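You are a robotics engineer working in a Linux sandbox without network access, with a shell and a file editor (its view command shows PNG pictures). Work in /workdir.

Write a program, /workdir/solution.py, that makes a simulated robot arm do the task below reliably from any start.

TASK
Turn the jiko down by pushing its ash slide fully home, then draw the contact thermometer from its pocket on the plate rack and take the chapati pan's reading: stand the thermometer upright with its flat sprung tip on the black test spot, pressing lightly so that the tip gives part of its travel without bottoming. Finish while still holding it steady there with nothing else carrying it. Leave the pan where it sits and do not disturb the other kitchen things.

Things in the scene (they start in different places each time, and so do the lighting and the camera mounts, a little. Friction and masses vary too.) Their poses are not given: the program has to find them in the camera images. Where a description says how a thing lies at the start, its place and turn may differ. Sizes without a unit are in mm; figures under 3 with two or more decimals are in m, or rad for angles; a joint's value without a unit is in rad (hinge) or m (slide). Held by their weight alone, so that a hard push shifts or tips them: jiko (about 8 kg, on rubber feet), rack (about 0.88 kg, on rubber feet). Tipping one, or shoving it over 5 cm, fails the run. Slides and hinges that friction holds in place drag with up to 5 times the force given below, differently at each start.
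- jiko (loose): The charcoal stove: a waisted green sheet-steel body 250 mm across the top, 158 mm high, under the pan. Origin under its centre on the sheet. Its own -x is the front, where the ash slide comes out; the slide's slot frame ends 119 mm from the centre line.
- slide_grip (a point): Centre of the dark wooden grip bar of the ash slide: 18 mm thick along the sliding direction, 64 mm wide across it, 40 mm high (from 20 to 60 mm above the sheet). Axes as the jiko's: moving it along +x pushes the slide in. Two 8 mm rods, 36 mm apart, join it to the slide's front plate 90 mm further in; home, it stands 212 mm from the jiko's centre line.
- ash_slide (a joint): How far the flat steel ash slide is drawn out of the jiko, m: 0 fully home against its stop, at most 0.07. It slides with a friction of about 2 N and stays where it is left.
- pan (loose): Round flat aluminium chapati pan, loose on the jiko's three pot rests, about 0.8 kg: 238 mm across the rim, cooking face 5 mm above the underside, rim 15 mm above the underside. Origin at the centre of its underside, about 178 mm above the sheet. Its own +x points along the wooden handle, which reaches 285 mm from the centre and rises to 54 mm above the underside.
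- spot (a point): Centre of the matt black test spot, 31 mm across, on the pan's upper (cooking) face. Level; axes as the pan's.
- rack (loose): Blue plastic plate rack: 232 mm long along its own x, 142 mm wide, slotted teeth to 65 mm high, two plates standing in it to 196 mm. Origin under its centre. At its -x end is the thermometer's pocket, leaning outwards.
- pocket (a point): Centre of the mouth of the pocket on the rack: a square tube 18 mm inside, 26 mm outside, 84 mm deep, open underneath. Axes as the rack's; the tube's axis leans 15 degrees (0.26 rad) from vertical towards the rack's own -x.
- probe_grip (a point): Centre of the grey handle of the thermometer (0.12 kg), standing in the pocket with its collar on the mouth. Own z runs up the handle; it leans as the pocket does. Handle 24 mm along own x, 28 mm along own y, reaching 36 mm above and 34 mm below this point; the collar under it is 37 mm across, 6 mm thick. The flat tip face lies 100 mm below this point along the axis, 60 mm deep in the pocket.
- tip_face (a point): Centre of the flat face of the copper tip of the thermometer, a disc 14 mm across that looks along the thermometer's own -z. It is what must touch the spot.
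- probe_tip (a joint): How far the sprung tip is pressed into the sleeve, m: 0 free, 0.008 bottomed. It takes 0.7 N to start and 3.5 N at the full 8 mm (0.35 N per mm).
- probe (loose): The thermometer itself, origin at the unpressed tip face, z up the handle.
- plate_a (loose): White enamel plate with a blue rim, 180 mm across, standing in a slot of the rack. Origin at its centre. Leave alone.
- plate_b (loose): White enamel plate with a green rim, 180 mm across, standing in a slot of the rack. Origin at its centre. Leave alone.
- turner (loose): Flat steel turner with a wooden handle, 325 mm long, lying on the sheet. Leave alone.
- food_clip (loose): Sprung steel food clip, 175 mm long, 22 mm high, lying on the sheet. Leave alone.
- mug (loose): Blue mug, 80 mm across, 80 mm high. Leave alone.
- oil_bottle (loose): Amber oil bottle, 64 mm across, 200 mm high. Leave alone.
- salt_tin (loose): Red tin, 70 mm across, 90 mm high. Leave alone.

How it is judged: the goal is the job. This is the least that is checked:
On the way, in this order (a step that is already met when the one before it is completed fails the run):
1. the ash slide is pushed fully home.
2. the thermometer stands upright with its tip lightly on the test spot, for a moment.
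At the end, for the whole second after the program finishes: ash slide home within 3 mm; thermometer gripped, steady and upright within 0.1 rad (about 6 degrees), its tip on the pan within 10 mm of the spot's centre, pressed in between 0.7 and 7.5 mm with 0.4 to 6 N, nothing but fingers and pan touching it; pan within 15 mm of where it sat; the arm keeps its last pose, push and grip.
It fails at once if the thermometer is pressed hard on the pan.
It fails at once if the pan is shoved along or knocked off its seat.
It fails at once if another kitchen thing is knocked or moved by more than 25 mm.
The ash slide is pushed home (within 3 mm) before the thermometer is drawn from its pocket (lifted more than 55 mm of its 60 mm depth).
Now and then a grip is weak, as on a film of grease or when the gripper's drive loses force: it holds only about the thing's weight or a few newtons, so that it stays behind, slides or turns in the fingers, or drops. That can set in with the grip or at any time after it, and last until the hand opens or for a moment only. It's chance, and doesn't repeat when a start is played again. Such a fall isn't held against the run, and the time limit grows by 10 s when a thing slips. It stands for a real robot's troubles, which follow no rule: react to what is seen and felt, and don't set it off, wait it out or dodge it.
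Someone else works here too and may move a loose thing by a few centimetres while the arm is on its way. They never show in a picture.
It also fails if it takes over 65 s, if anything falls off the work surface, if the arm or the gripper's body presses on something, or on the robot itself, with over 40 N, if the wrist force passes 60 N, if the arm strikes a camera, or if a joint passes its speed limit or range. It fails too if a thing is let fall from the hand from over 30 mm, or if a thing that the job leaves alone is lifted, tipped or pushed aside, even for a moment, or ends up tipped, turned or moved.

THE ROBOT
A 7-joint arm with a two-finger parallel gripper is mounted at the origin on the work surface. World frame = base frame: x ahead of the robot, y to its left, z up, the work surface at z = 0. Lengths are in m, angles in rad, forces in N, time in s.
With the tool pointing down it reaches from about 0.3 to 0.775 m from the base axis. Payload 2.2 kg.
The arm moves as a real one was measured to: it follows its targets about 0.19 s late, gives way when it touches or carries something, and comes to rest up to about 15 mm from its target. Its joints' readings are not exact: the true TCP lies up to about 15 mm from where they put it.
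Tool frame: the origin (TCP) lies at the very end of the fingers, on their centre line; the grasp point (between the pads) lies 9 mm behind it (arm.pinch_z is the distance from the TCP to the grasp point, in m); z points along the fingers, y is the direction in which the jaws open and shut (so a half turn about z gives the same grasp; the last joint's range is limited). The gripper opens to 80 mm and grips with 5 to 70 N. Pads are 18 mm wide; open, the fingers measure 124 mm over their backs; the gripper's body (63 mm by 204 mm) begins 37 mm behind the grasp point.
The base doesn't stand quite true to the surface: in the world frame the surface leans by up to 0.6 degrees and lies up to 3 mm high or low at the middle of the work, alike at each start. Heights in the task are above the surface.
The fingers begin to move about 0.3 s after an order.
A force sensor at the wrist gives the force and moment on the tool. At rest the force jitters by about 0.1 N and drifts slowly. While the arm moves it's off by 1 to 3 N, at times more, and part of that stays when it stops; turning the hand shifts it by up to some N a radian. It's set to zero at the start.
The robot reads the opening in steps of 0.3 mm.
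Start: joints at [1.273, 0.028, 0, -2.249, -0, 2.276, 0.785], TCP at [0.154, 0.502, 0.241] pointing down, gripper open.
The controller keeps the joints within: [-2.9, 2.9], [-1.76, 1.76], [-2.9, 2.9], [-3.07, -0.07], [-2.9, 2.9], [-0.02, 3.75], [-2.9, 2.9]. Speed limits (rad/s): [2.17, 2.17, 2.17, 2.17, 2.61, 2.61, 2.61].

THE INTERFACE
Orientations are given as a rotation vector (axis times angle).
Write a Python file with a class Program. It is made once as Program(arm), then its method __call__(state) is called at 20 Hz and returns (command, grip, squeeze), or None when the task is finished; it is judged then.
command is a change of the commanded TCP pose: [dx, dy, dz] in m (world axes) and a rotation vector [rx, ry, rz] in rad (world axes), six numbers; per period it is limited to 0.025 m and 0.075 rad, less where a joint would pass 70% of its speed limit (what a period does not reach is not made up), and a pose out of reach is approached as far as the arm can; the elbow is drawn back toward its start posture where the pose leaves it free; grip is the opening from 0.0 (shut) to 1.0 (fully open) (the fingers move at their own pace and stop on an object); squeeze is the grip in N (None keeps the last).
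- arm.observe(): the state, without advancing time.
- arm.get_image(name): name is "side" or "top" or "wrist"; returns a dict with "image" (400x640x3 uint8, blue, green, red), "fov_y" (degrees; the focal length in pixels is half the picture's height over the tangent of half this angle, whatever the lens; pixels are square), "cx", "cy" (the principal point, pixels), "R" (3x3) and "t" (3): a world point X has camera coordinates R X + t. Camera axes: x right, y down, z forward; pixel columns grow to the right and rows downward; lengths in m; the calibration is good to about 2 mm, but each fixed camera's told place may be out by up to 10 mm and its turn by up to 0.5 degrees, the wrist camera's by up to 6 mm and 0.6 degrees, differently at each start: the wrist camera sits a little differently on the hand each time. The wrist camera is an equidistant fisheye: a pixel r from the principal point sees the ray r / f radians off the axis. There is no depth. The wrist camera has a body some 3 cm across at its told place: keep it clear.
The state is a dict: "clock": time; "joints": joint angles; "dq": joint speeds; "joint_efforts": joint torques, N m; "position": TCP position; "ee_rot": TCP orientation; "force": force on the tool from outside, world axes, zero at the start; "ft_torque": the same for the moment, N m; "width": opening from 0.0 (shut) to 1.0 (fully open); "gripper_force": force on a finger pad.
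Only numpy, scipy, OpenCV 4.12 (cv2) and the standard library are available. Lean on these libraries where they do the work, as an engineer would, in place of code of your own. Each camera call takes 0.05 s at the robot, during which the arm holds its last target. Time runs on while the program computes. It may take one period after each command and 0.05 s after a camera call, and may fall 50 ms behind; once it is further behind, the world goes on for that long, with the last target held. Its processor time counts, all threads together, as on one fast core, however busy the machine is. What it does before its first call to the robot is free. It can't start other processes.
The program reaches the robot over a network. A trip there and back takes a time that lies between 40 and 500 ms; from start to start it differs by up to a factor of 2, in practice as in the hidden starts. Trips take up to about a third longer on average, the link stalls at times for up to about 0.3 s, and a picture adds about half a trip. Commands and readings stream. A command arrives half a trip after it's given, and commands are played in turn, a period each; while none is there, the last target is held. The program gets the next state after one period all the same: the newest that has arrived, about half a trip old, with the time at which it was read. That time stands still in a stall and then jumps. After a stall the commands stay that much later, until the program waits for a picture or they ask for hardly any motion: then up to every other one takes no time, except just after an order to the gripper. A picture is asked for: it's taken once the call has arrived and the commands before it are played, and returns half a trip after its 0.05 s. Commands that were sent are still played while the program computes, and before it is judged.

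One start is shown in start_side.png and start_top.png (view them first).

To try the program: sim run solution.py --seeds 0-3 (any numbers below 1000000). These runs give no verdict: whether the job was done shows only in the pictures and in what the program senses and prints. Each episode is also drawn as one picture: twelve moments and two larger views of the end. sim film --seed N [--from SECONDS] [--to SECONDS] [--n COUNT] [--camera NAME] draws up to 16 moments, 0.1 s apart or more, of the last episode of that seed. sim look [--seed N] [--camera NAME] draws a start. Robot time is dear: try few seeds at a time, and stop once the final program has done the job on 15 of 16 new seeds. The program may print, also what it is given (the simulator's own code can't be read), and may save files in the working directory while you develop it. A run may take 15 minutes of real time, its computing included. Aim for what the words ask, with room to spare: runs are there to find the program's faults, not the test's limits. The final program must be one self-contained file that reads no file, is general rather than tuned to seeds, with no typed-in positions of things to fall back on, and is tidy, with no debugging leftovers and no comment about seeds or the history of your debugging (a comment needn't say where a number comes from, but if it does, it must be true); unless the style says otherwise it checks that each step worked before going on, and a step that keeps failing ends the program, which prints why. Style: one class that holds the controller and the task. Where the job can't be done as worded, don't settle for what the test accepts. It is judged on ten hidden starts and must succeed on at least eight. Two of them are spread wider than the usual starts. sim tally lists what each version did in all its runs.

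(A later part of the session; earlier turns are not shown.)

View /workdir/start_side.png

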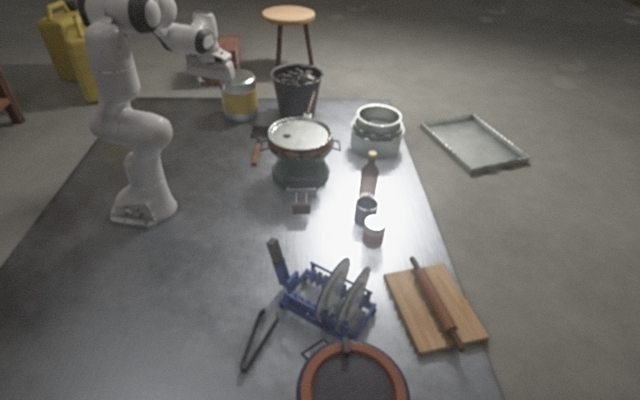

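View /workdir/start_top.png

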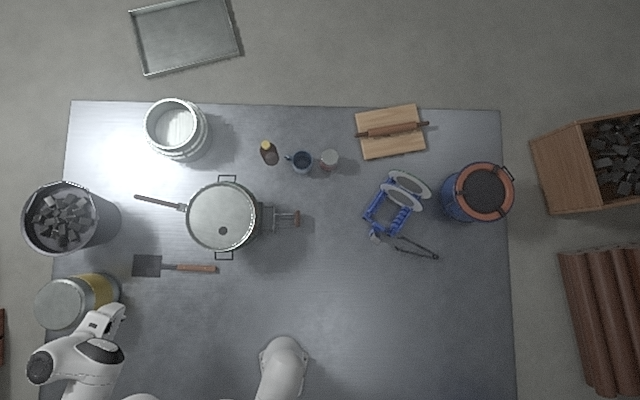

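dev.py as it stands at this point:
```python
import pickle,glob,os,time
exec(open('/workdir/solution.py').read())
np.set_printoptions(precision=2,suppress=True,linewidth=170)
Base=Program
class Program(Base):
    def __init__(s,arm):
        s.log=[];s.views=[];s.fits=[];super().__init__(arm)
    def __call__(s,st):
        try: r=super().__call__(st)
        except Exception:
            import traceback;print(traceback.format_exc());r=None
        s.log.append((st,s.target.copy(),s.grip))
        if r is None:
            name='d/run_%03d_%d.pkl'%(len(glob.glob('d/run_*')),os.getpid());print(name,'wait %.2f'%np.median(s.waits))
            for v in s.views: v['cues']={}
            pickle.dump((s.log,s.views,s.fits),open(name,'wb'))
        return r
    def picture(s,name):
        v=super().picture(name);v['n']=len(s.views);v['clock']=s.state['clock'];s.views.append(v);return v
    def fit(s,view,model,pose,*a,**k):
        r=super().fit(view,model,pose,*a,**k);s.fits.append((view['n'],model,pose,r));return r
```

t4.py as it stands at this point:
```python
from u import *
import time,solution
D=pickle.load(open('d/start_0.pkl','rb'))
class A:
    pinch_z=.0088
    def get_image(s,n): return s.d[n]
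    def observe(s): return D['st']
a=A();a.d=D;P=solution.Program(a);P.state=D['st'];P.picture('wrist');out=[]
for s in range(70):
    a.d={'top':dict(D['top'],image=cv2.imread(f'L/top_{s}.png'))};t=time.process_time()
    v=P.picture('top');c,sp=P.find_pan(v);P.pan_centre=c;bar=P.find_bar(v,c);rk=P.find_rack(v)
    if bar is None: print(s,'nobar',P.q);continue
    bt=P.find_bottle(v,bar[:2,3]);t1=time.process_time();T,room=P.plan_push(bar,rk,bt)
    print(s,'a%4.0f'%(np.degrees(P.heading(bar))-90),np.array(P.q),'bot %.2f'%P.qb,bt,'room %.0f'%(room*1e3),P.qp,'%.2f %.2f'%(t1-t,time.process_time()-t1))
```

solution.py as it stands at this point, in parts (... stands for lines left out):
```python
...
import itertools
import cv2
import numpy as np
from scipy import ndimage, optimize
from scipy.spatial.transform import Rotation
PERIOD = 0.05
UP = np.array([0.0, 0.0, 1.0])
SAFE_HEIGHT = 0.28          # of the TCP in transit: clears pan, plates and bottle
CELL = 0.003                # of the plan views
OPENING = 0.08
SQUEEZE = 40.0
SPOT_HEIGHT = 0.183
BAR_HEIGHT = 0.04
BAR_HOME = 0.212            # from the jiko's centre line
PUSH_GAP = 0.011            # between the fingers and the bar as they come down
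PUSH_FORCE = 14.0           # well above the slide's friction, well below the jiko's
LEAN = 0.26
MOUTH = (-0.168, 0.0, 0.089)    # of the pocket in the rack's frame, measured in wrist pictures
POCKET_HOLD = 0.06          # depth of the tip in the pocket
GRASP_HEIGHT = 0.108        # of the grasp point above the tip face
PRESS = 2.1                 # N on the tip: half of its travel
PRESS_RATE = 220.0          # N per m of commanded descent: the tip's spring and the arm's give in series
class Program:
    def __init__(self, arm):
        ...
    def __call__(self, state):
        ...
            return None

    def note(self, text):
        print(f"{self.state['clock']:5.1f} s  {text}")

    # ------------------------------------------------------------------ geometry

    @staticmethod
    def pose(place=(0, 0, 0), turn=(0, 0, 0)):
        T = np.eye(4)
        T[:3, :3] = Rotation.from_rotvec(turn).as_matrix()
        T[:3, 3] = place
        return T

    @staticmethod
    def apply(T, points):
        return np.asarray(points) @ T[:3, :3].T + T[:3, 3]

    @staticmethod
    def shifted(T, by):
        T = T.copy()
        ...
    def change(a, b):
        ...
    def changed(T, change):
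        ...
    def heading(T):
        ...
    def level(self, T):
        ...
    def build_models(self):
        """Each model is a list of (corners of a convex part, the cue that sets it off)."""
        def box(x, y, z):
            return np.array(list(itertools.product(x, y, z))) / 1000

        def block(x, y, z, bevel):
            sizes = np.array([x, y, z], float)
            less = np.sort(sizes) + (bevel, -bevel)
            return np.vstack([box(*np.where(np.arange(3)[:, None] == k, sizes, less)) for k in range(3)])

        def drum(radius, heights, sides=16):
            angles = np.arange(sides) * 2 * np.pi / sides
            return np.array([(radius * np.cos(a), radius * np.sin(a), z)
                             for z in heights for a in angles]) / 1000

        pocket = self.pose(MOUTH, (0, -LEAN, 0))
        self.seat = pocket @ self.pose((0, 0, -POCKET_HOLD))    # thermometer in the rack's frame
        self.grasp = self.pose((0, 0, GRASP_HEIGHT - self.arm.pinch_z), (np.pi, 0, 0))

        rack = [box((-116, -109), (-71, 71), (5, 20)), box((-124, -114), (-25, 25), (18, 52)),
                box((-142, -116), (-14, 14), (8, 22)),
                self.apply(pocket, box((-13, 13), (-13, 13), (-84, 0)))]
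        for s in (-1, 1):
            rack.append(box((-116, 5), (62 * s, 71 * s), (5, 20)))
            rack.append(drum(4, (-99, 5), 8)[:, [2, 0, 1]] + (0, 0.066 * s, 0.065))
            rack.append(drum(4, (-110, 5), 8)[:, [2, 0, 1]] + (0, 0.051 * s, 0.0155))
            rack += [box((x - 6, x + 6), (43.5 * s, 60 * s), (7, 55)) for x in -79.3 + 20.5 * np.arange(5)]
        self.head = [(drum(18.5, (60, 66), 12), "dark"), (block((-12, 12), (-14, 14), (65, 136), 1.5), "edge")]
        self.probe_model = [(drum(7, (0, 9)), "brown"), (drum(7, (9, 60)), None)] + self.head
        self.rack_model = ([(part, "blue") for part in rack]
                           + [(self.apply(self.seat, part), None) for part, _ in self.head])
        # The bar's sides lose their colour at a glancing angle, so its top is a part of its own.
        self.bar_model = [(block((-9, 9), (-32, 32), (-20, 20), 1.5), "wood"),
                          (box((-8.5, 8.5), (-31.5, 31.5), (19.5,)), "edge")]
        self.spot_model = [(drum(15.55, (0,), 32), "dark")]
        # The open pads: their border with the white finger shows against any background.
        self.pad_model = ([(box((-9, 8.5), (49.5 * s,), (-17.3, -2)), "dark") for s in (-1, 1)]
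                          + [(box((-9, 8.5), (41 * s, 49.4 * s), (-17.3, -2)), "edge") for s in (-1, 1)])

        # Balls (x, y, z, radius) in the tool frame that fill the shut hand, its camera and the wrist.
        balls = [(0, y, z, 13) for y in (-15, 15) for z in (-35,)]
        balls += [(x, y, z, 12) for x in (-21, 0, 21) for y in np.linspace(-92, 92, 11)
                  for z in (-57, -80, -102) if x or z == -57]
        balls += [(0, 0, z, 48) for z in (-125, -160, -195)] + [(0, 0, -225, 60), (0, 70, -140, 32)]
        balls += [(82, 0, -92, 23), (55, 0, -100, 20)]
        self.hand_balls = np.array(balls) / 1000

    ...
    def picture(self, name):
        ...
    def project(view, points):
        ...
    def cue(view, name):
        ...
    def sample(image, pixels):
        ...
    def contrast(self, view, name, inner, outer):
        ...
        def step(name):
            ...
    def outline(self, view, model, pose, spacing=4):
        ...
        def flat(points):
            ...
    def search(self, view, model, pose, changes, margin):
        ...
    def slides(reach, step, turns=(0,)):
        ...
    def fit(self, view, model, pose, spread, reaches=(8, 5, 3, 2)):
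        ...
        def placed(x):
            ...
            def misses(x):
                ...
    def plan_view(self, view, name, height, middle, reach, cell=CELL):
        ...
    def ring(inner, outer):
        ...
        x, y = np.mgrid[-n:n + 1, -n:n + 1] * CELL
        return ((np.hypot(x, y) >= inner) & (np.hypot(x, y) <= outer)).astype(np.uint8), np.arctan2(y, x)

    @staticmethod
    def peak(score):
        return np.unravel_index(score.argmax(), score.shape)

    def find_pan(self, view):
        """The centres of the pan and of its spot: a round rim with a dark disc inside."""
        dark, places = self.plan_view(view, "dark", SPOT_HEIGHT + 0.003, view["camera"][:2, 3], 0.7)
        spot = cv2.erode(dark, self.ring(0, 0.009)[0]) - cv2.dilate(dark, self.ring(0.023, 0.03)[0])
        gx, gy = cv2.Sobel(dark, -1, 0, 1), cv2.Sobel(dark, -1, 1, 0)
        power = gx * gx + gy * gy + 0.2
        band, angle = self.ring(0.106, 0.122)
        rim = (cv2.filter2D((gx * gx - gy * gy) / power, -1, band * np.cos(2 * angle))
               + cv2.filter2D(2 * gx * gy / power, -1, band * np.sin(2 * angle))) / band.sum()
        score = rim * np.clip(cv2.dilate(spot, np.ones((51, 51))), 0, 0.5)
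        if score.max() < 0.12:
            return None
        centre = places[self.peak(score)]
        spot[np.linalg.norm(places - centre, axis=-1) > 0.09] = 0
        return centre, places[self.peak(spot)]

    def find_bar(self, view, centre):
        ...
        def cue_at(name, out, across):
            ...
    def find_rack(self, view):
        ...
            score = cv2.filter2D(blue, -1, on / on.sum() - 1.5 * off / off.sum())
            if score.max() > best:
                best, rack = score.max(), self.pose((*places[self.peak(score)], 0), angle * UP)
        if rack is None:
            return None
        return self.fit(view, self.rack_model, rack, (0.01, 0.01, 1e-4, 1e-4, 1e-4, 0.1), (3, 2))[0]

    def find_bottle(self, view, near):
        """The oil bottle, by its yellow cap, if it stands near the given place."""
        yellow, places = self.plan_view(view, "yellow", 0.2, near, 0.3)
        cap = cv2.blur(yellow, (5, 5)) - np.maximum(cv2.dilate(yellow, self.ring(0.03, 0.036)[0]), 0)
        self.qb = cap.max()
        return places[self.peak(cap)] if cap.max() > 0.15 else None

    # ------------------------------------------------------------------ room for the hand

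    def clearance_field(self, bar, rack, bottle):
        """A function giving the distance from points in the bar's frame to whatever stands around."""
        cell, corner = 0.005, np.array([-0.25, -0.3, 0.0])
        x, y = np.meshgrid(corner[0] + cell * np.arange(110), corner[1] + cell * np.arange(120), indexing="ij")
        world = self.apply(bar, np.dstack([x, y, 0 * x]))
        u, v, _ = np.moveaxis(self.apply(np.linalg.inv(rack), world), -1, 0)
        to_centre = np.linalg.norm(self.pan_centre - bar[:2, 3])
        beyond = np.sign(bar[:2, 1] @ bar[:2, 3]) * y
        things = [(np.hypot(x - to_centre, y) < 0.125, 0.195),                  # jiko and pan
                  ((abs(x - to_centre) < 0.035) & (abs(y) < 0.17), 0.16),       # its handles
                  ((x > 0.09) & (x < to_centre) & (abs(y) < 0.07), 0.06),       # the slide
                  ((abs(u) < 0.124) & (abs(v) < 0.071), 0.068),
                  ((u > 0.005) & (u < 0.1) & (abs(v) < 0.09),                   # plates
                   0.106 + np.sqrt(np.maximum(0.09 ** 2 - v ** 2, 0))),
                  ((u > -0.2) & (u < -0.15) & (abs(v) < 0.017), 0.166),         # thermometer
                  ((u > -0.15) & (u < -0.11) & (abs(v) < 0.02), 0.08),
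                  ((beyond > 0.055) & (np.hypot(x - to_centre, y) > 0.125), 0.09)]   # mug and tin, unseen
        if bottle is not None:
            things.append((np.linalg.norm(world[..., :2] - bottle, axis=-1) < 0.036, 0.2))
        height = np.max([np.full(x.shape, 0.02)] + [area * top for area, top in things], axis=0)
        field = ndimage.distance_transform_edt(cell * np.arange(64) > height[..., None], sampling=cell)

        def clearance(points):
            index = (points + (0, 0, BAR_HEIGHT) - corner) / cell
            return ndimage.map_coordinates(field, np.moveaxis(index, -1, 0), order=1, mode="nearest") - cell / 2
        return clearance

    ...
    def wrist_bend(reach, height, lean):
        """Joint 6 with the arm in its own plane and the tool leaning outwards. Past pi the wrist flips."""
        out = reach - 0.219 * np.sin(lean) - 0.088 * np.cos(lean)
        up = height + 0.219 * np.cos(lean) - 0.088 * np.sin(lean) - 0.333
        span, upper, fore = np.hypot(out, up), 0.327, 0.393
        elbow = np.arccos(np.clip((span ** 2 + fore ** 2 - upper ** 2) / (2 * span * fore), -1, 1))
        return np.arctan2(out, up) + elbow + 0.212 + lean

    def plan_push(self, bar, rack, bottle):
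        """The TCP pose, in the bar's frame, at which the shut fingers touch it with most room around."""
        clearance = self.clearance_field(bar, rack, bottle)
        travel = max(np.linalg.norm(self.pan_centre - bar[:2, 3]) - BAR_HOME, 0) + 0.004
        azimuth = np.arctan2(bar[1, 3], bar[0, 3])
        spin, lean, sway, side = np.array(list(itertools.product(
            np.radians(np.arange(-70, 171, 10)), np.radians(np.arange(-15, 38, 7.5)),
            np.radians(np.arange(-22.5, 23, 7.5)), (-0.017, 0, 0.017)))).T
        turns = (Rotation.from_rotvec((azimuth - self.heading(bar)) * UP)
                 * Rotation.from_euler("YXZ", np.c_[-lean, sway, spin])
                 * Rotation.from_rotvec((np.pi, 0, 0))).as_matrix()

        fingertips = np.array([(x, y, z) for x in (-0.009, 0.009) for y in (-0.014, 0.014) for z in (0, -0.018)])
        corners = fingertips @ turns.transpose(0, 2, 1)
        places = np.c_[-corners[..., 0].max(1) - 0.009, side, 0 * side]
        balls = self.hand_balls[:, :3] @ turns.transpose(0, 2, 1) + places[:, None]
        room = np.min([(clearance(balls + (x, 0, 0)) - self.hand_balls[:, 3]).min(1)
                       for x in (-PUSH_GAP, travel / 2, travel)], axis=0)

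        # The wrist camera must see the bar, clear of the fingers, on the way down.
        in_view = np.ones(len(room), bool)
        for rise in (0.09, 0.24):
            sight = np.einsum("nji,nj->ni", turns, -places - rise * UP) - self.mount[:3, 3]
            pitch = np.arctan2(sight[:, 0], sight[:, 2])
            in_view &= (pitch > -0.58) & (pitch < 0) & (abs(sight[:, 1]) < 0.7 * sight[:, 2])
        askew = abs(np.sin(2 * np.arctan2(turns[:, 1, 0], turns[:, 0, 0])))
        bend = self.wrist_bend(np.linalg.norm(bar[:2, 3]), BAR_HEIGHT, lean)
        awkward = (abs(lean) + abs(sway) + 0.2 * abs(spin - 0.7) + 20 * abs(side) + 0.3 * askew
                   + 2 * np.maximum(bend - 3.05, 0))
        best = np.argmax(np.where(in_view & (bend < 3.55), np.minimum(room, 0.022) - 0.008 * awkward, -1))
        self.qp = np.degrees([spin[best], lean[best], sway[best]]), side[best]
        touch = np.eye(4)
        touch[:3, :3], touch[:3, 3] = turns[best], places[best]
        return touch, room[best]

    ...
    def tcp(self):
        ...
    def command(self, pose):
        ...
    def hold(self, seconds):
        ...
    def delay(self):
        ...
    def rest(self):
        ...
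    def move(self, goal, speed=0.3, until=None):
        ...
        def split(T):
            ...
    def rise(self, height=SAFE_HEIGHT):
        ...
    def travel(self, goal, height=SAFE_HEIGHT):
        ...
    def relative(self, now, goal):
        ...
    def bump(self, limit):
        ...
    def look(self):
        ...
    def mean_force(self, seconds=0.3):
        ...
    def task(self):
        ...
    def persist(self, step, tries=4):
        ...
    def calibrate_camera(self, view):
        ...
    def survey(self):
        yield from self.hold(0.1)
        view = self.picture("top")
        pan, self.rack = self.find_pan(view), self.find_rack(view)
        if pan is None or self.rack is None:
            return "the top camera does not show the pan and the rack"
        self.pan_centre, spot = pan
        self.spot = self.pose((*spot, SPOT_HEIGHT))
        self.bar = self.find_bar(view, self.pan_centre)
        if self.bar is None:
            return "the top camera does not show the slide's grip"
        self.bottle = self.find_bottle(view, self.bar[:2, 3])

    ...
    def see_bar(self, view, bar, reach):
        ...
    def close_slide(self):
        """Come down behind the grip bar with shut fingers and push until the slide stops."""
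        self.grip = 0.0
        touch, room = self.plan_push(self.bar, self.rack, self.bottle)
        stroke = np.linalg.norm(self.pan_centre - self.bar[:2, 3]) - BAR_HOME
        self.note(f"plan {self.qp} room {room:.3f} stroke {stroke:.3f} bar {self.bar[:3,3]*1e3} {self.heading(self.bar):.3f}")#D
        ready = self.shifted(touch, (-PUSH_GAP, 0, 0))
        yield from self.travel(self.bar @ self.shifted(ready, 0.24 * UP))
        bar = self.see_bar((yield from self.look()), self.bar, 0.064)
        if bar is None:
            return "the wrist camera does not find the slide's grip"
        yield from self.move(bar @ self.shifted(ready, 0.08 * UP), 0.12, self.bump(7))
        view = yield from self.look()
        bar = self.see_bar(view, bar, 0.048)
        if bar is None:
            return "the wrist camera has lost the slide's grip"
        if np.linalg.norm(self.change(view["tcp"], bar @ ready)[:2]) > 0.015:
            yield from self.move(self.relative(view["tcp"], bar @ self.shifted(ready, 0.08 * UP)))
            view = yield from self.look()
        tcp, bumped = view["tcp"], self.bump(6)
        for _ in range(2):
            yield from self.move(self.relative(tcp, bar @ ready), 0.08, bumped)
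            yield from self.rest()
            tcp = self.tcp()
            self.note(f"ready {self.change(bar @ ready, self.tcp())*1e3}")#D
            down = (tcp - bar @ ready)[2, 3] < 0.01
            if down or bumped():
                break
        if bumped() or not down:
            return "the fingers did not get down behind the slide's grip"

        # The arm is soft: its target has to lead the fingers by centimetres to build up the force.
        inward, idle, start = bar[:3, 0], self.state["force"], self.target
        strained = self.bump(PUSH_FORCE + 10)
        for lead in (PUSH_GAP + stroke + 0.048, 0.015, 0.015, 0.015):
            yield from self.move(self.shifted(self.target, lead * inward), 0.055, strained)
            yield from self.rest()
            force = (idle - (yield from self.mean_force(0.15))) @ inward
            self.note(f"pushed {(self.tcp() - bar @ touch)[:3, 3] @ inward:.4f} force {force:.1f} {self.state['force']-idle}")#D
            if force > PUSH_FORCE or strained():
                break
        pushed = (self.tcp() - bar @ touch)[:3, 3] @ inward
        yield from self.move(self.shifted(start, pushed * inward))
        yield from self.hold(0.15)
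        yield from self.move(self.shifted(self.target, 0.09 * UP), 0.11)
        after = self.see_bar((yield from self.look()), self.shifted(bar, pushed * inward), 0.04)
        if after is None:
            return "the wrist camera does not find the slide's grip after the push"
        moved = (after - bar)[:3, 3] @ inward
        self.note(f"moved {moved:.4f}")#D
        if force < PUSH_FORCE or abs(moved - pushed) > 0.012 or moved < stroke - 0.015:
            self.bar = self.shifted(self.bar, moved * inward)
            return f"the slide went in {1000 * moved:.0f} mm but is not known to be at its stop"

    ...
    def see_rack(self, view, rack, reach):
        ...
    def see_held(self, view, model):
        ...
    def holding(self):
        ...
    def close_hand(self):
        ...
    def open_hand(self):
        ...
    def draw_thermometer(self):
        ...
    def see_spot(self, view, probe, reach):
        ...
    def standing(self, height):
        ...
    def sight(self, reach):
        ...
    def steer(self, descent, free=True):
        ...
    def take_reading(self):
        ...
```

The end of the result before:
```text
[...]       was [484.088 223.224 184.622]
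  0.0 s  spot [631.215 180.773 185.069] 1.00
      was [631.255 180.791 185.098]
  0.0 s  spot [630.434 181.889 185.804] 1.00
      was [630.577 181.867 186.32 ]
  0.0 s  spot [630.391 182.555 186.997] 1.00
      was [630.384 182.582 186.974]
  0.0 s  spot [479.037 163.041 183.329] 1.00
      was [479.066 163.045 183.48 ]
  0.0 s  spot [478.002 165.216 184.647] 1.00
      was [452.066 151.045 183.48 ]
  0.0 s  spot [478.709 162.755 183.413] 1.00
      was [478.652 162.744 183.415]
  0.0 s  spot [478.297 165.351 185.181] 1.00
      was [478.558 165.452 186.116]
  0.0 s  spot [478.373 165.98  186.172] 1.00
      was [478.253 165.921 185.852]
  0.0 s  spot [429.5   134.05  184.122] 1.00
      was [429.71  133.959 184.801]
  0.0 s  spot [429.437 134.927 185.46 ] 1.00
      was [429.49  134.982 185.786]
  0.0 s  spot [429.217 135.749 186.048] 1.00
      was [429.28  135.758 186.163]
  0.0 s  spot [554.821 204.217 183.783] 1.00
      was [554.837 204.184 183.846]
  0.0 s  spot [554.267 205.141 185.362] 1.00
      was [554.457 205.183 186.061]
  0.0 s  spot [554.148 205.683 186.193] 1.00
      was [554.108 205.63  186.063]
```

```bash
cd /workdir; python3 - <<'E'
s=open('solution.py').read()
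s=s.replace('''    def plan_push(self, bar, rack, bottle):
        """The TCP pose, in the bar's frame, at which the shut fingers touch it with most room around."""
        clearance = self.clearance_field(bar, rack, bottle)
        travel = max(np.linalg.norm(self.pan_centre - bar[:2, 3]) - BAR_HOME, 0) + 0.004
''','''    def plan_push(self, bar, clearance, travel):
        """The TCP pose, in the bar's frame, that leaves most room around the hand as it pushes; and that room."""
''')
open('solution.py','w').write(s)
E
cat > t6.py <<'E'
exec(open('t4.py').read().split('for s in')[0])
for s in (1,4,6,9,38,45,46,47,60):
    a.d={'top':dict(D['top'],image=cv2.imread(f'L/top_{s}.png'))}
    v=P.picture('top');c,sp=P.find_pan(v);P.pan_centre=c;bar=P.find_bar(v,c);rk=P.find_rack(v);bt=P.find_bottle(v,bar[:2,3])
    st=np.linalg.norm(c-bar[:2,3])-.212;o=[s,round(st*1e3)]
    for x0,x1 in((0,st+.004),(0,st/2+.004),(st/2,st+.004)):
        b=P.shifted(bar,bar[:3,0]*x0);T,room=P.plan_push(b,P.clearance_field(b,rk,bt),x1-x0);o+=[round(room*1e3),P.qp[0]]
    print(*o)
I=[zoom(cv2.imread(f'L/top_{s}.png'),200,130,440,280,4) for s in (45,46)];cv2.imwrite('m.png',np.hstack(I))
E
python3 t6.py
```

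View /workdir/m.png

```text
1 30 11 [30.  -7.5  7.5] 17 [30.  0.  0.] 22 [50. 15. 15.]
4 48 8 [150.    7.5   0. ] 8 [80. 15.  0.] 19 [80.  22.5  7.5]
6 54 8 [50.   7.5 -7.5] 21 [100.   22.5  -7.5] 20 [110.   22.5   0. ]
9 45 5 [30.   0.   7.5] 11 [30.   7.5  0. ] 6 [40.   0.   7.5]
38 39 13 [110.   15.    7.5] 20 [110.   22.5   0. ] 20 [120.   22.5   7.5]
45 39 -7 [ 50.   0. -15.] -7 [ 50.   0. -15.] -1 [ 60.    7.5 -15. ]
46 27 -9 [70.   0.  -7.5] -9 [100.   15.   -7.5] -7 [100.   0.   0.]
47 45 14 [90. 15.  0.] 16 [70.  15.  -7.5] 23 [90.  22.5  0. ]
60 45 14 [40.   7.5  7.5] 17 [20.  0.  0.] 20 [-70.   22.5   7.5]
```

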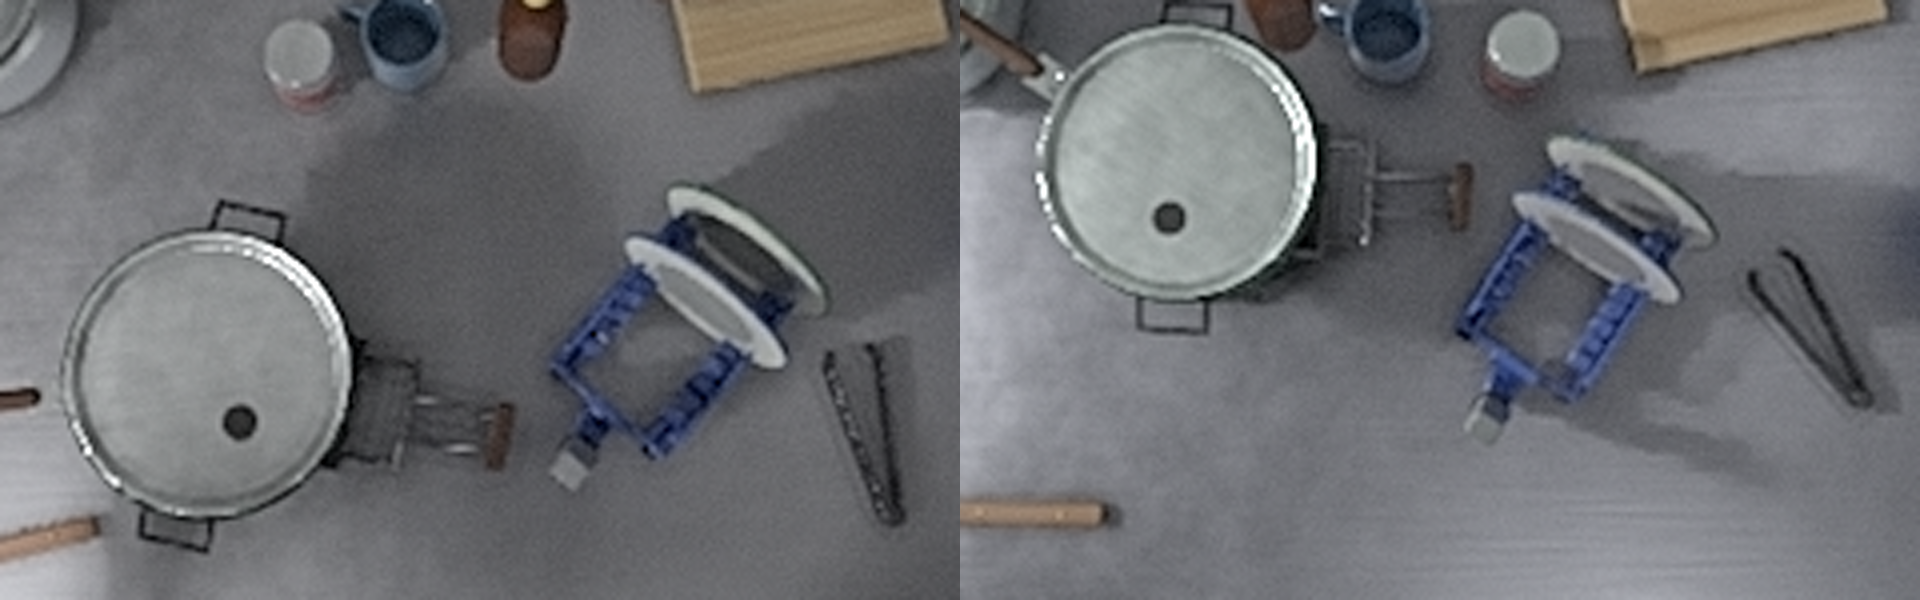

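```bash
cd /workdir; cat > t7.py <<'E'
exec(open('t4.py').read().split('for s in')[0])
out=[]
for s in range(70):
    a.d={'top':dict(D['top'],image=cv2.imread(f'L/top_{s}.png'))}
    v=P.picture('top');c,sp=P.find_pan(v);bar=P.find_bar(v,c);rk=P.find_rack(v)
    dark,places=P.plan_view(v,'dark',.085,bar[:2,3],.25)
    gx,gy=cv2.Sobel(dark,-1,0,1),cv2.Sobel(dark,-1,1,0);pw=gx*gx+gy*gy+.1
    band,ang=P.ring(.031,.042)
    rim=(cv2.filter2D((gx*gx-gy*gy)/pw,-1,band*np.cos(2*ang))+cv2.filter2D(2*gx*gy/pw,-1,band*np.sin(2*ang)))/band.sum()
    I=a.d['top']['image'].copy();q=[]
    for i in np.argwhere((rim==cv2.dilate(rim,np.ones((15,15))))&(rim>.2)):
        p=places[tuple(i)];u=tuple(np.int32(P.project(v,np.r_[p,.085])));cv2.circle(I,u,2,(0,0,255),-1);cv2.putText(I,'%d'%(rim[tuple(i)]*100),(u[0]-8,u[1]-12),0,.35,(0,255,255))
    u=np.int32(P.project(v,bar[:3,3]));out.append(I[u[1]-80:u[1]+60,u[0]-85:u[0]+85])
cv2.imwrite('m.png',cv2.resize(np.vstack([np.hstack(out[k:k+10]) for k in range(0,70,10)]),None,fx=1.2,fy=1.2))
E
python3 t7.py; cp solution.py keep.py; sed -i 's/(beyond > 0.055)/(beyond > 0.12)/; s/np.arange(-15, 38, 7.5)/np.arange(-30, 46, 7.5)/' solution.py; python3 t6.py >/tmp/o; cat /tmp/o; cp keep.py solution.py; python3 t7.py
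```

View /workdir/m.png

```text
1 30 23 [80.  0.  0.] 23 [60.  0.  0.] 22 [70.  0.  0.]
4 48 11 [120.    0.   -7.5] 22 [110.    0.   -7.5] 18 [120.   0.   0.]
6 54 18 [50.  -7.5 -7.5] 19 [80.   7.5 -7.5] 24 [50.  0.  0.]
9 45 15 [60.  -7.5  7.5] 19 [60.  0.  0.] 19 [ 70. -15.   0.]
38 39 19 [-70.    0.   -7.5] 16 [100.    7.5   0. ] 27 [-70.    7.5   0. ]
45 39 -2 [ 50.   -7.5 -15. ] -2 [ 50.   -7.5 -15. ] 6 [ 60.   0. -15.]
46 27 -4 [ 70.   0. -15.] -9 [100.    0.   -7.5] 2 [70.   0.  -7.5]
47 45 16 [90. 15.  0.] 20 [90.   7.5 -7.5] 20 [110.   0.   0.]
60 45 22 [70.  0.  0.] 22 [30.  0.  0.] 23 [70.  0.  0.]
```

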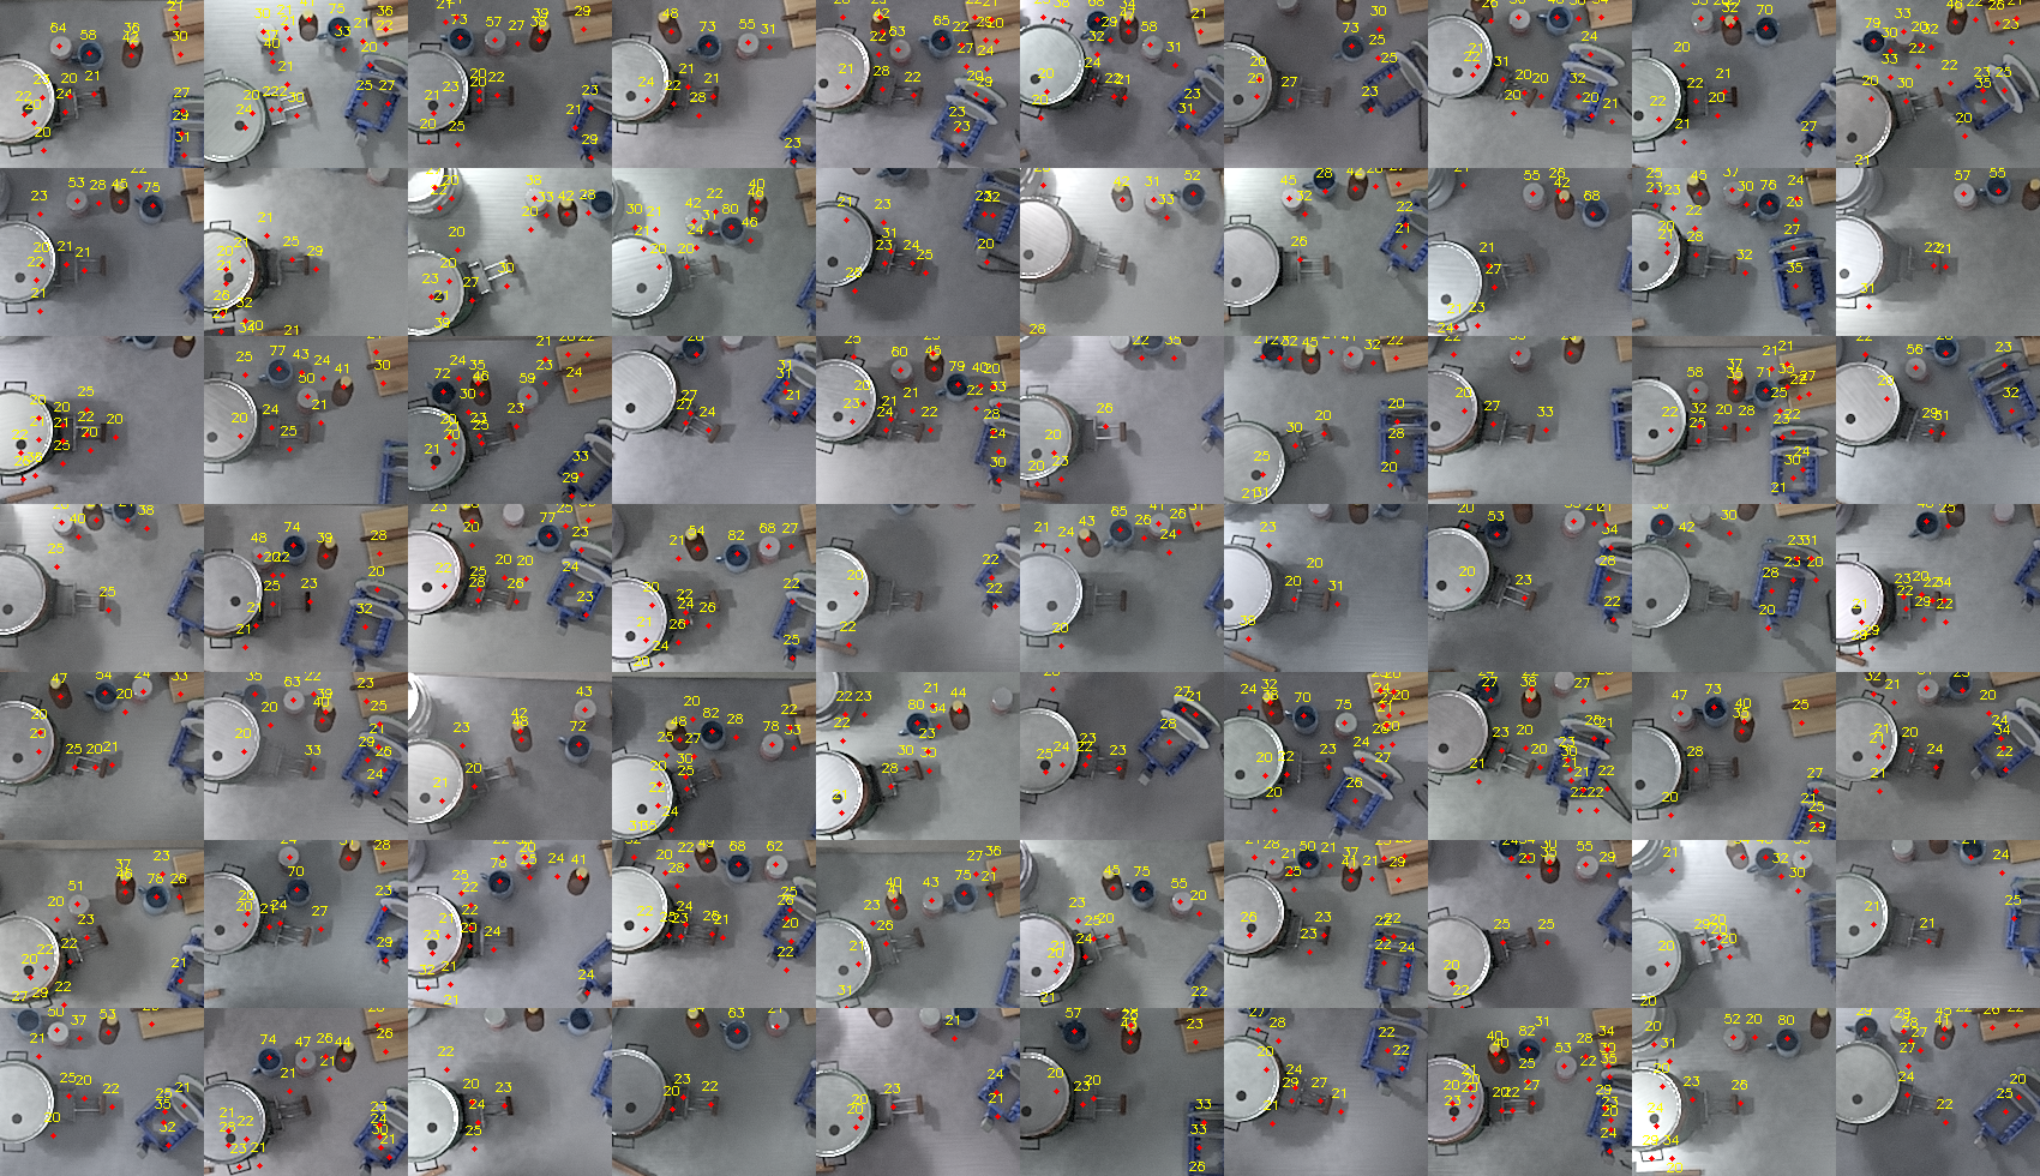

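```bash
cd /workdir; python3 - <<'E'
s=open('solution.py').read()
def rep(a,b,n=1):
    global s
    assert s.count(a)>=1,a
    s=s.replace(a,b)
rep('''        gx, gy = cv2.Sobel(dark, -1, 0, 1), cv2.Sobel(dark, -1, 1, 0)
        power = gx * gx + gy * gy + 0.2
        band, angle = self.ring(0.106, 0.122)
        rim = (cv2.filter2D((gx * gx - gy * gy) / power, -1, band * np.cos(2 * angle))
               + cv2.filter2D(2 * gx * gy / power, -1, band * np.sin(2 * angle))) / band.sum()
        score = rim * np.clip''','''        score = self.roundness(dark, 0.106, 0.122) * np.clip''')
rep('''    def find_pan(self''','''    def roundness(self, plan, inner, outer):
        """For each cell, how well the edges between the two radii run in circles about it."""
        gx, gy = cv2.Sobel(plan, -1, 0, 1), cv2.Sobel(plan, -1, 1, 0)
        power = gx * gx + gy * gy + 0.1
        band, angle = self.ring(inner, outer)
        return (cv2.filter2D((gx * gx - gy * gy) / power, -1, band * np.cos(2 * angle))
                + cv2.filter2D(2 * gx * gy / power, -1, band * np.sin(2 * angle))) / band.sum()

    def find_pan(self''')
a=s.index("    def find_bottle");b=s.index("    # ------------------------------------------------------------------ room")
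s=s[:a]+'''    def find_vessels(self, view, near):
        """(place, radius, height) of the mug and the tin, by their rims, and of the bottle, by its cap."""
        dark, places = self.plan_view(view, "dark", 0.085, near, 0.3)
        rims = self.roundness(dark, 0.031, 0.042)
        vessels = [(place, 0.048, 0.09) for place in places[(rims == cv2.dilate(rims, np.ones((15, 15)))) & (rims > 0.37)]]
        yellow, places = self.plan_view(view, "yellow", 0.2, near, 0.3)
        cap = cv2.blur(yellow, (5, 5)) - np.maximum(cv2.dilate(yellow, self.ring(0.03, 0.036)[0]), 0)
        if cap.max() > 0.2:
            vessels.append((places[self.peak(cap)], 0.036, 0.2))
        return [vessel for vessel in vessels if np.linalg.norm(vessel[0] - near) > 0.06]

'''+s[b:]
a=s.index("    def clearance_field");b=s.index("    @staticmethod\n    def wrist_bend")
s=s[:a]+'''    def clearance_field(self, middle, floor):
        """A function giving the distance from points near `middle` to whatever stands around.

        Things reach down to the surface here, so the way straight up from a free place is free too.
        """
        cell, corner = 0.005, np.r_[middle[:2] - 0.3, 0]
        places = corner + cell * np.moveaxis(np.mgrid[:120, :120, :1], 0, -1)[:, :, 0]
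        jiko = self.pose((*self.pan_centre, 0), self.heading(self.bar) * UP)
        x, y, _ = np.moveaxis(self.apply(np.linalg.inv(jiko), places), -1, 0)
        u, v, _ = np.moveaxis(self.apply(np.linalg.inv(self.rack), places), -1, 0)
        front = np.linalg.norm(self.pan_centre - self.bar[:2, 3]) - 0.09
        far_side = np.sign(jiko[:2, 1] @ jiko[:2, 3]) * y
        things = [(np.hypot(x, y) < 0.125, 0.193),                              # jiko and pan
                  ((abs(x) < 0.035) & (abs(y) < 0.17), 0.16),                   # its handles
                  ((x > -front) & (x < 0) & (abs(y) < 0.07), 0.06),             # the slide
                  ((abs(u) < 0.124) & (abs(v) < 0.071), 0.068),                 # the rack
                  ((u > 0.005) & (u < 0.1) & (abs(v) < 0.09),                   # its plates
                   0.106 + np.sqrt(np.maximum(0.09 ** 2 - v ** 2, 0))),
                  ((u > -0.2) & (u < -0.16) & (abs(v) < 0.016), 0.166),         # the thermometer
                  ((u > -0.18) & (u < -0.11) & (abs(v) < 0.02), 0.095),         # its pocket
                  (far_side > 0.1, 0.09)]                                       # a tin lost in the glare
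        things += [(np.linalg.norm(places[..., :2] - place, axis=-1) < radius, top)
                   for place, radius, top in self.vessels]
        height = np.max([np.full(x.shape, floor)] + [area * top for area, top in things], axis=0)
        field = ndimage.distance_transform_edt(cell * np.arange(70) > height[..., None], sampling=cell)

        def clearance(points):
            index = np.moveaxis((points - corner) / cell, -1, 0)
            return ndimage.map_coordinates(field, index, order=1, mode="nearest") - cell / 2
        return clearance

'''+s[b:]
rep('''    def plan_push(self, bar, clearance, travel):
        """The TCP pose, in the bar's frame, that leaves most room around the hand as it pushes; and that room."""
''','''    def plan_push(self, stroke):
        """The TCP pose at the bar, in its frame, that leaves most room around the hand; and that room."""
        bar, clearance = self.bar, self.clearance_field(self.bar[:3, 3], floor=0.022)
''')
rep('''        room = np.min([(clearance(balls + (x, 0, 0)) - self.hand_balls[:, 3]).min(1)
                       for x in (-PUSH_GAP, travel / 2, travel)], axis=0)''','''        room = np.min([(clearance(self.apply(bar, balls + (x, 0, 0))) - self.hand_balls[:, 3]).min(1)
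                       for x in (-PUSH_GAP, stroke / 2, stroke + 0.006)], axis=0)''')
rep("awkward = (abs(lean) + abs(sway)","awkward = (abs(lean - 0.1) + abs(sway)")
rep("self.bottle = self.find_bottle(","self.vessels = self.find_vessels(")
rep('''        touch, room = self.plan_push(self.bar, self.rack, self.bottle)
        stroke = np.linalg.norm(self.pan_centre - self.bar[:2, 3]) - BAR_HOME
''','''        stroke = max(np.linalg.norm(self.pan_centre - self.bar[:2, 3]) - BAR_HOME, 0)
        touch, room = self.plan_push(stroke)
''')
rep("(82, 0, -92, 23)","(82, 0, -92, 22)")
open('solution.py','w').write(s)
E
cat > t6.py <<'E'
exec(open('t4.py').read().split('for s in')[0])
R=[]
for s in range(70):
    a.d={'top':dict(D['top'],image=cv2.imread(f'L/top_{s}.png'))}
    for _ in P.survey():pass
    T,room=P.plan_push(np.linalg.norm(P.pan_centre-P.bar[:2,3])-.212);R.append(round(room*1e3))
    if room<.016:print(s,R[-1],P.qp,len(P.vessels))
print(R)
E
python3 t6.py; sim run dev.py --seeds 45-46;  sim run dev.py --seeds 11-14 | grep -v -E "held|spot \[|rack \[|bar \["
```

```text
4 6 (array([110. ,   7.5,   0. ]), np.float64(0.0)) 4
6 10 (array([40.,  0.,  0.]), np.float64(0.0)) 3
9 10 (array([70. ,  7.5,  0. ]), np.float64(-0.017)) 4
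45 -5 (array([ 60.,   0., -15.]), np.float64(-0.017)) 0
46 -11 (array([110. ,   7.5,  -7.5]), np.float64(0.0)) 4
[21, 22, 24, 25, 6, 22, 10, 24, 24, 10, 21, 25, 22, 23, 23, 21, 25, 24, 22, 24, 25, 21, 21, 23, 25, 25, 28, 25, 21, 23, 21, 23, 22, 22, 22, 25, 23, 22, 17, 26, 21, 25, 19, 23, 24, -5, -11, 17, 22, 27, 23, 24, 24, 22, 21, 22, 25, 22, 23, 22, 23, 22, 25, 25, 23, 25, 23, 21, 23, 23]
seed 45: ran (35.39 s, 0.82 s of it while the program computed)
  peaks (forces smoothed over 0.04 s; joint_speed as a share of its limit): {'wrist_N': 19.5, 'joint_speed': 0.38}
  printed:
      0.1 s  camera [ 4.63  1.2  -2.75] 0.91
      0.6 s  plan (array([ 60.,   0., -15.]), np.float64(-0.017)) room -0.005 stroke 0.039 bar [ 433.37 -124.44   40.  ] 1.344
      4.7 s  bar [ 426.73 -131.41   34.11] 1.362 0.98
      6.7 s  bar [ 410.85 -128.04   20.94] 1.369 0.84
      8.4 s  ready [ 2.14  3.07  6.6  -1.   -8.28  4.05]
     10.8 s  pushed 0.0482 force 21.5 [ -3.04 -21.18  -0.92]
     13.0 s  bar [423.07 -80.39  21.82] 1.370 0.80
     13.0 s  moved 0.0491
     13.0 s  ash slide home
     16.8 s  rack [ 422.75 -204.95   46.23] [-0.01 -0.   -0.7 ] 0.71
     18.4 s  rack [ 425.02 -200.76   46.25] [-0.02 -0.   -0.7 ] 0.81
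     18.4 s  probe [-2.72 -0.59 -1.67 -4.34 -3.85  8.15] 0.99
     19.7 s  at grasp [ 0.11  3.76 -1.  ] 0.93
     20.5 s  at grasp [ 1.18  2.53 -1.28] 0.94
     23.2 s  held [ -3.63   0.3    2.54  -3.6  -22.19   9.38] 0.91
     23.9 s  thermometer drawn
     26.3 s  held [ -2.67   0.28   2.57  -3.94 -16.91   7.57] 0.89
     26.3 s  spot [441.35  94.34 182.94] 1.00
     26.3 s  offset [ 6.88 -2.41 44.06] tilt 0.025
     29.2 s  held [-1.58  0.28  1.89 -3.27 -7.73  4.13] 0.86
     29.2 s  spot [441.49  95.52 184.43] 1.00
     29.2 s  offset [-0.04  0.56 15.51] tilt 0.009
     33.1 s  force 1.85
     33.7 s  held [ -2.78   0.59   2.53  -6.18 -16.95   3.01] 0.85
     33.7 s  spot [441.36  96.29 184.57] 1.00
     33.7 s  offset [-0.6  -0.92 -0.62] tilt 0.007
     34.0 s  holding the reading: tip 1.1 mm from the spot's centre, tilt 0.007 rad, pressed with 1.9 N
    d/run_012_20582.pkl wait 0.20
seed 46: ran (34.72 s, 0.71 s of it while the program computed)
  peaks (forces smoothed over 0.04 s; joint_speed as a share of its limit): {'wrist_N': 15.09, 'joint_speed': 0.52}
  printed:
      0.1 s  camera [-2.61  0.59 -0.78] 0.84
      0.5 s  plan (array([ 70.,   0., -15.]), np.float64(-0.017)) room -0.007 stroke 0.033 bar [ 636.23 -135.35   40.  ] 1.518
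      4.9 s  bar [ 633.   -147.52   35.31] 1.500 0.91
      7.1 s  bar [ 634.28 -141.82   41.1 ] 1.507 0.83
      8.5 s  ready [-3.78  0.81  1.9  -0.76  1.58 -0.09]
     10.7 s  pushed 0.0407 force 14.8 [ -2.77 -14.71  -1.65]
     12.8 s  bar [638.71 -99.67  41.42] 1.509 0.90
     12.8 s  moved 0.0423
     12.8 s  ash slide home
     16.5 s  rack [ 446.1  -170.79   49.04] [-0.    0.01 -0.57] 0.65
     17.8 s  rack [ 447.26 -167.52   49.1 ] [-0.01  0.01 -0.57] 0.65
     17.8 s  probe [ -0.87   0.44  -3.83  -4.32 -15.86 -15.6 ] 0.91
     19.2 s  at grasp [ 1.7   2.8  -3.52] 0.93
     21.9 s  held [ -2.53  -1.63   2.4   13.42  -4.5  -20.88] 0.97
     22.6 s  thermometer drawn
     25.0 s  held [ -0.77  -1.99   2.29  15.37  10.16 -21.23] 0.94
     25.0 s  spot [608.46 132.   183.27] 1.00
     25.0 s  offset [-8.35 -5.45 43.57] tilt 0.030
     28.2 s  held [  0.37  -2.09   1.93  16.08  24.02 -20.02] 0.91
     28.2 s  spot [608.1  132.46 185.14] 1.00
     28.2 s  offset [ 0.31 -4.19 13.91] tilt 0.016
     32.4 s  force 1.96
     33.0 s  held [ -1.53  -2.15   2.35  17.07   4.36 -20.12] 0.90
     33.0 s  spot [607.9  132.9  186.08] 1.00
     33.0 s  offset [ 0.17 -0.13 -2.35] tilt 0.019
     33.3 s  holding the reading: tip 0.2 mm from the spot's centre, tilt 0.019 rad, pressed with 1.9 N
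    d/run_011_20585.pkl wait 0.19
seed 45 drawn, picture: /workdir/pics/film_16_45.png
seed 46 drawn, picture: /workdir/pics/film_16_46.png
2 run
seed 11: ran (34.75 s, 0.76 s of it while the program computed)
  peaks (forces smoothed over 0.04 s; joint_speed as a share of its limit): {'wrist_N': 24.45, 'joint_speed': 0.31}
  printed:
      0.1 s  camera [ 5.95 -1.32 -1.79] 0.87
      8.2 s  ready [ 2.84 -0.41  1.97 10.57 -9.93  9.48]
     11.2 s  pushed 0.0328 force 21.6 [ -2.96 -22.02   7.43]
     13.4 s  moved 0.0301
     13.4 s  ash slide home
     17.7 s  probe [  0.44  -0.05  -2.02  -1.75 -14.84 -11.35] 0.98
     19.1 s  at grasp [-2.    2.11 -2.  ] 0.96
     22.2 s  thermometer drawn
     25.5 s  offset [-18.79   1.25  45.78] tilt 0.007
     28.6 s  offset [ 1.76 -0.4  16.44] tilt 0.006
     32.5 s  force 1.91
     33.1 s  offset [ 0.3  -0.97 -0.64] tilt 0.008
     33.4 s  holding the reading: tip 1.0 mm from the spot's centre, tilt 0.008 rad, pressed with 1.8 N
    d/run_016_22885.pkl wait 0.14
seed 12: ran (34.97 s, 0.71 s of it while the program computed)
  peaks (forces smoothed over 0.04 s; joint_speed as a share of its limit): {'wrist_N': 17.0, 'joint_speed': 0.39}
  printed:
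      0.1 s  camera [-1.06  1.01  2.16] 0.89
      8.3 s  ready [-2.12 -0.34  2.98  7.45 -6.21 10.05]
     10.6 s  pushed 0.0416 force 15.9 [  3.87 -15.59   3.86]
     12.7 s  moved 0.0378
     12.7 s  ash slide home
     17.7 s  probe [  0.09   0.14  -2.1   -6.93 -19.98  -8.91] 0.98
     18.9 s  at grasp [-1.15  2.51 -2.01] 0.91
     22.2 s  thermometer drawn
     25.5 s  offset [-4.13 13.47 44.23] tilt 0.032
     28.6 s  offset [ 1.91 -1.96 15.24] tilt 0.009
     32.6 s  force 2.13
     33.3 s  offset [-0.3  -1.3  -0.61] tilt 0.011
     33.6 s  holding the reading: tip 1.3 mm from the spot's centre, tilt 0.011 rad, pressed with 2.2 N
    d/run_015_22887.pkl wait 0.14
seed 13: ran (34.96 s, 0.72 s of it while the program computed)
  peaks (forces smoothed over 0.04 s; joint_speed as a share of its limit): {'wrist_N': 16.62, 'joint_speed': 0.34}
  printed:
      0.1 s  camera [ 1.19 -2.34  1.6 ] 0.78
      8.7 s  ready [-2.86 -0.53  2.96 -0.7  -2.85 16.14]
     11.7 s  pushed 0.0362 force 15.2 [ -0.63 -15.54   3.76]
     13.9 s  moved 0.0340
     13.9 s  ash slide home
     18.4 s  probe [  0.47  -0.38  -0.79  -5.34 -11.09  -4.79] 0.98
     19.7 s  at grasp [-2.63  0.85 -0.55] 0.96
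     23.1 s  thermometer drawn
     26.3 s  offset [ 3.72 21.42 44.69] tilt 0.037
     29.7 s  offset [ 1.09 -4.79 11.02] tilt 0.017
     32.6 s  force 1.97
     33.3 s  offset [ 0.2  -1.    1.02] tilt 0.003
     33.6 s  holding the reading: tip 1.0 mm from the spot's centre, tilt 0.003 rad, pressed with 2.0 N
    d/run_013_22888.pkl wait 0.20
seed 14: ran (34.94 s, 0.81 s of it while the program computed)
  peaks (forces smoothed over 0.04 s; joint_speed as a share of its limit): {'wrist_N': 19.82, 'joint_speed': 0.4}
  printed:
      0.1 s  camera [ 3.57 -0.98  0.22] 0.82
      8.7 s  ready [  2.38  -1.01   1.91   6.86 -14.06   7.14]
     11.9 s  pushed 0.0510 force 18.6 [ -6.2  -17.62   4.07]
     14.1 s  moved 0.0475
     14.1 s  ash slide home
     18.2 s  probe [  0.03   0.16  -1.07  -3.16 -15.28 -11.89] 0.98
     19.5 s  at grasp [-2.56  3.48 -1.46] 0.97
     22.9 s  thermometer drawn
     25.6 s  offset [-9.26 15.05 44.31] tilt 0.027
     28.8 s  offset [ 1.7  -0.08 14.94] tilt 0.002
     32.6 s  force 1.89
     33.2 s  offset [ 0.04 -0.71  0.1 ] tilt 0.007
     33.5 s  holding the reading: tip 0.7 mm from the spot's centre, tilt 0.007 rad, pressed with 1.7 N
    d/run_014_22892.pkl wait 0.19
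seed 11 drawn, picture: /workdir/pics/film_20_11.png
seed 12 drawn, picture: /workdir/pics/film_20_12.png
seed 13 drawn, picture: /workdir/pics/film_20_13.png
seed 14 drawn, picture: /workdir/pics/film_20_14.png
4 run
```

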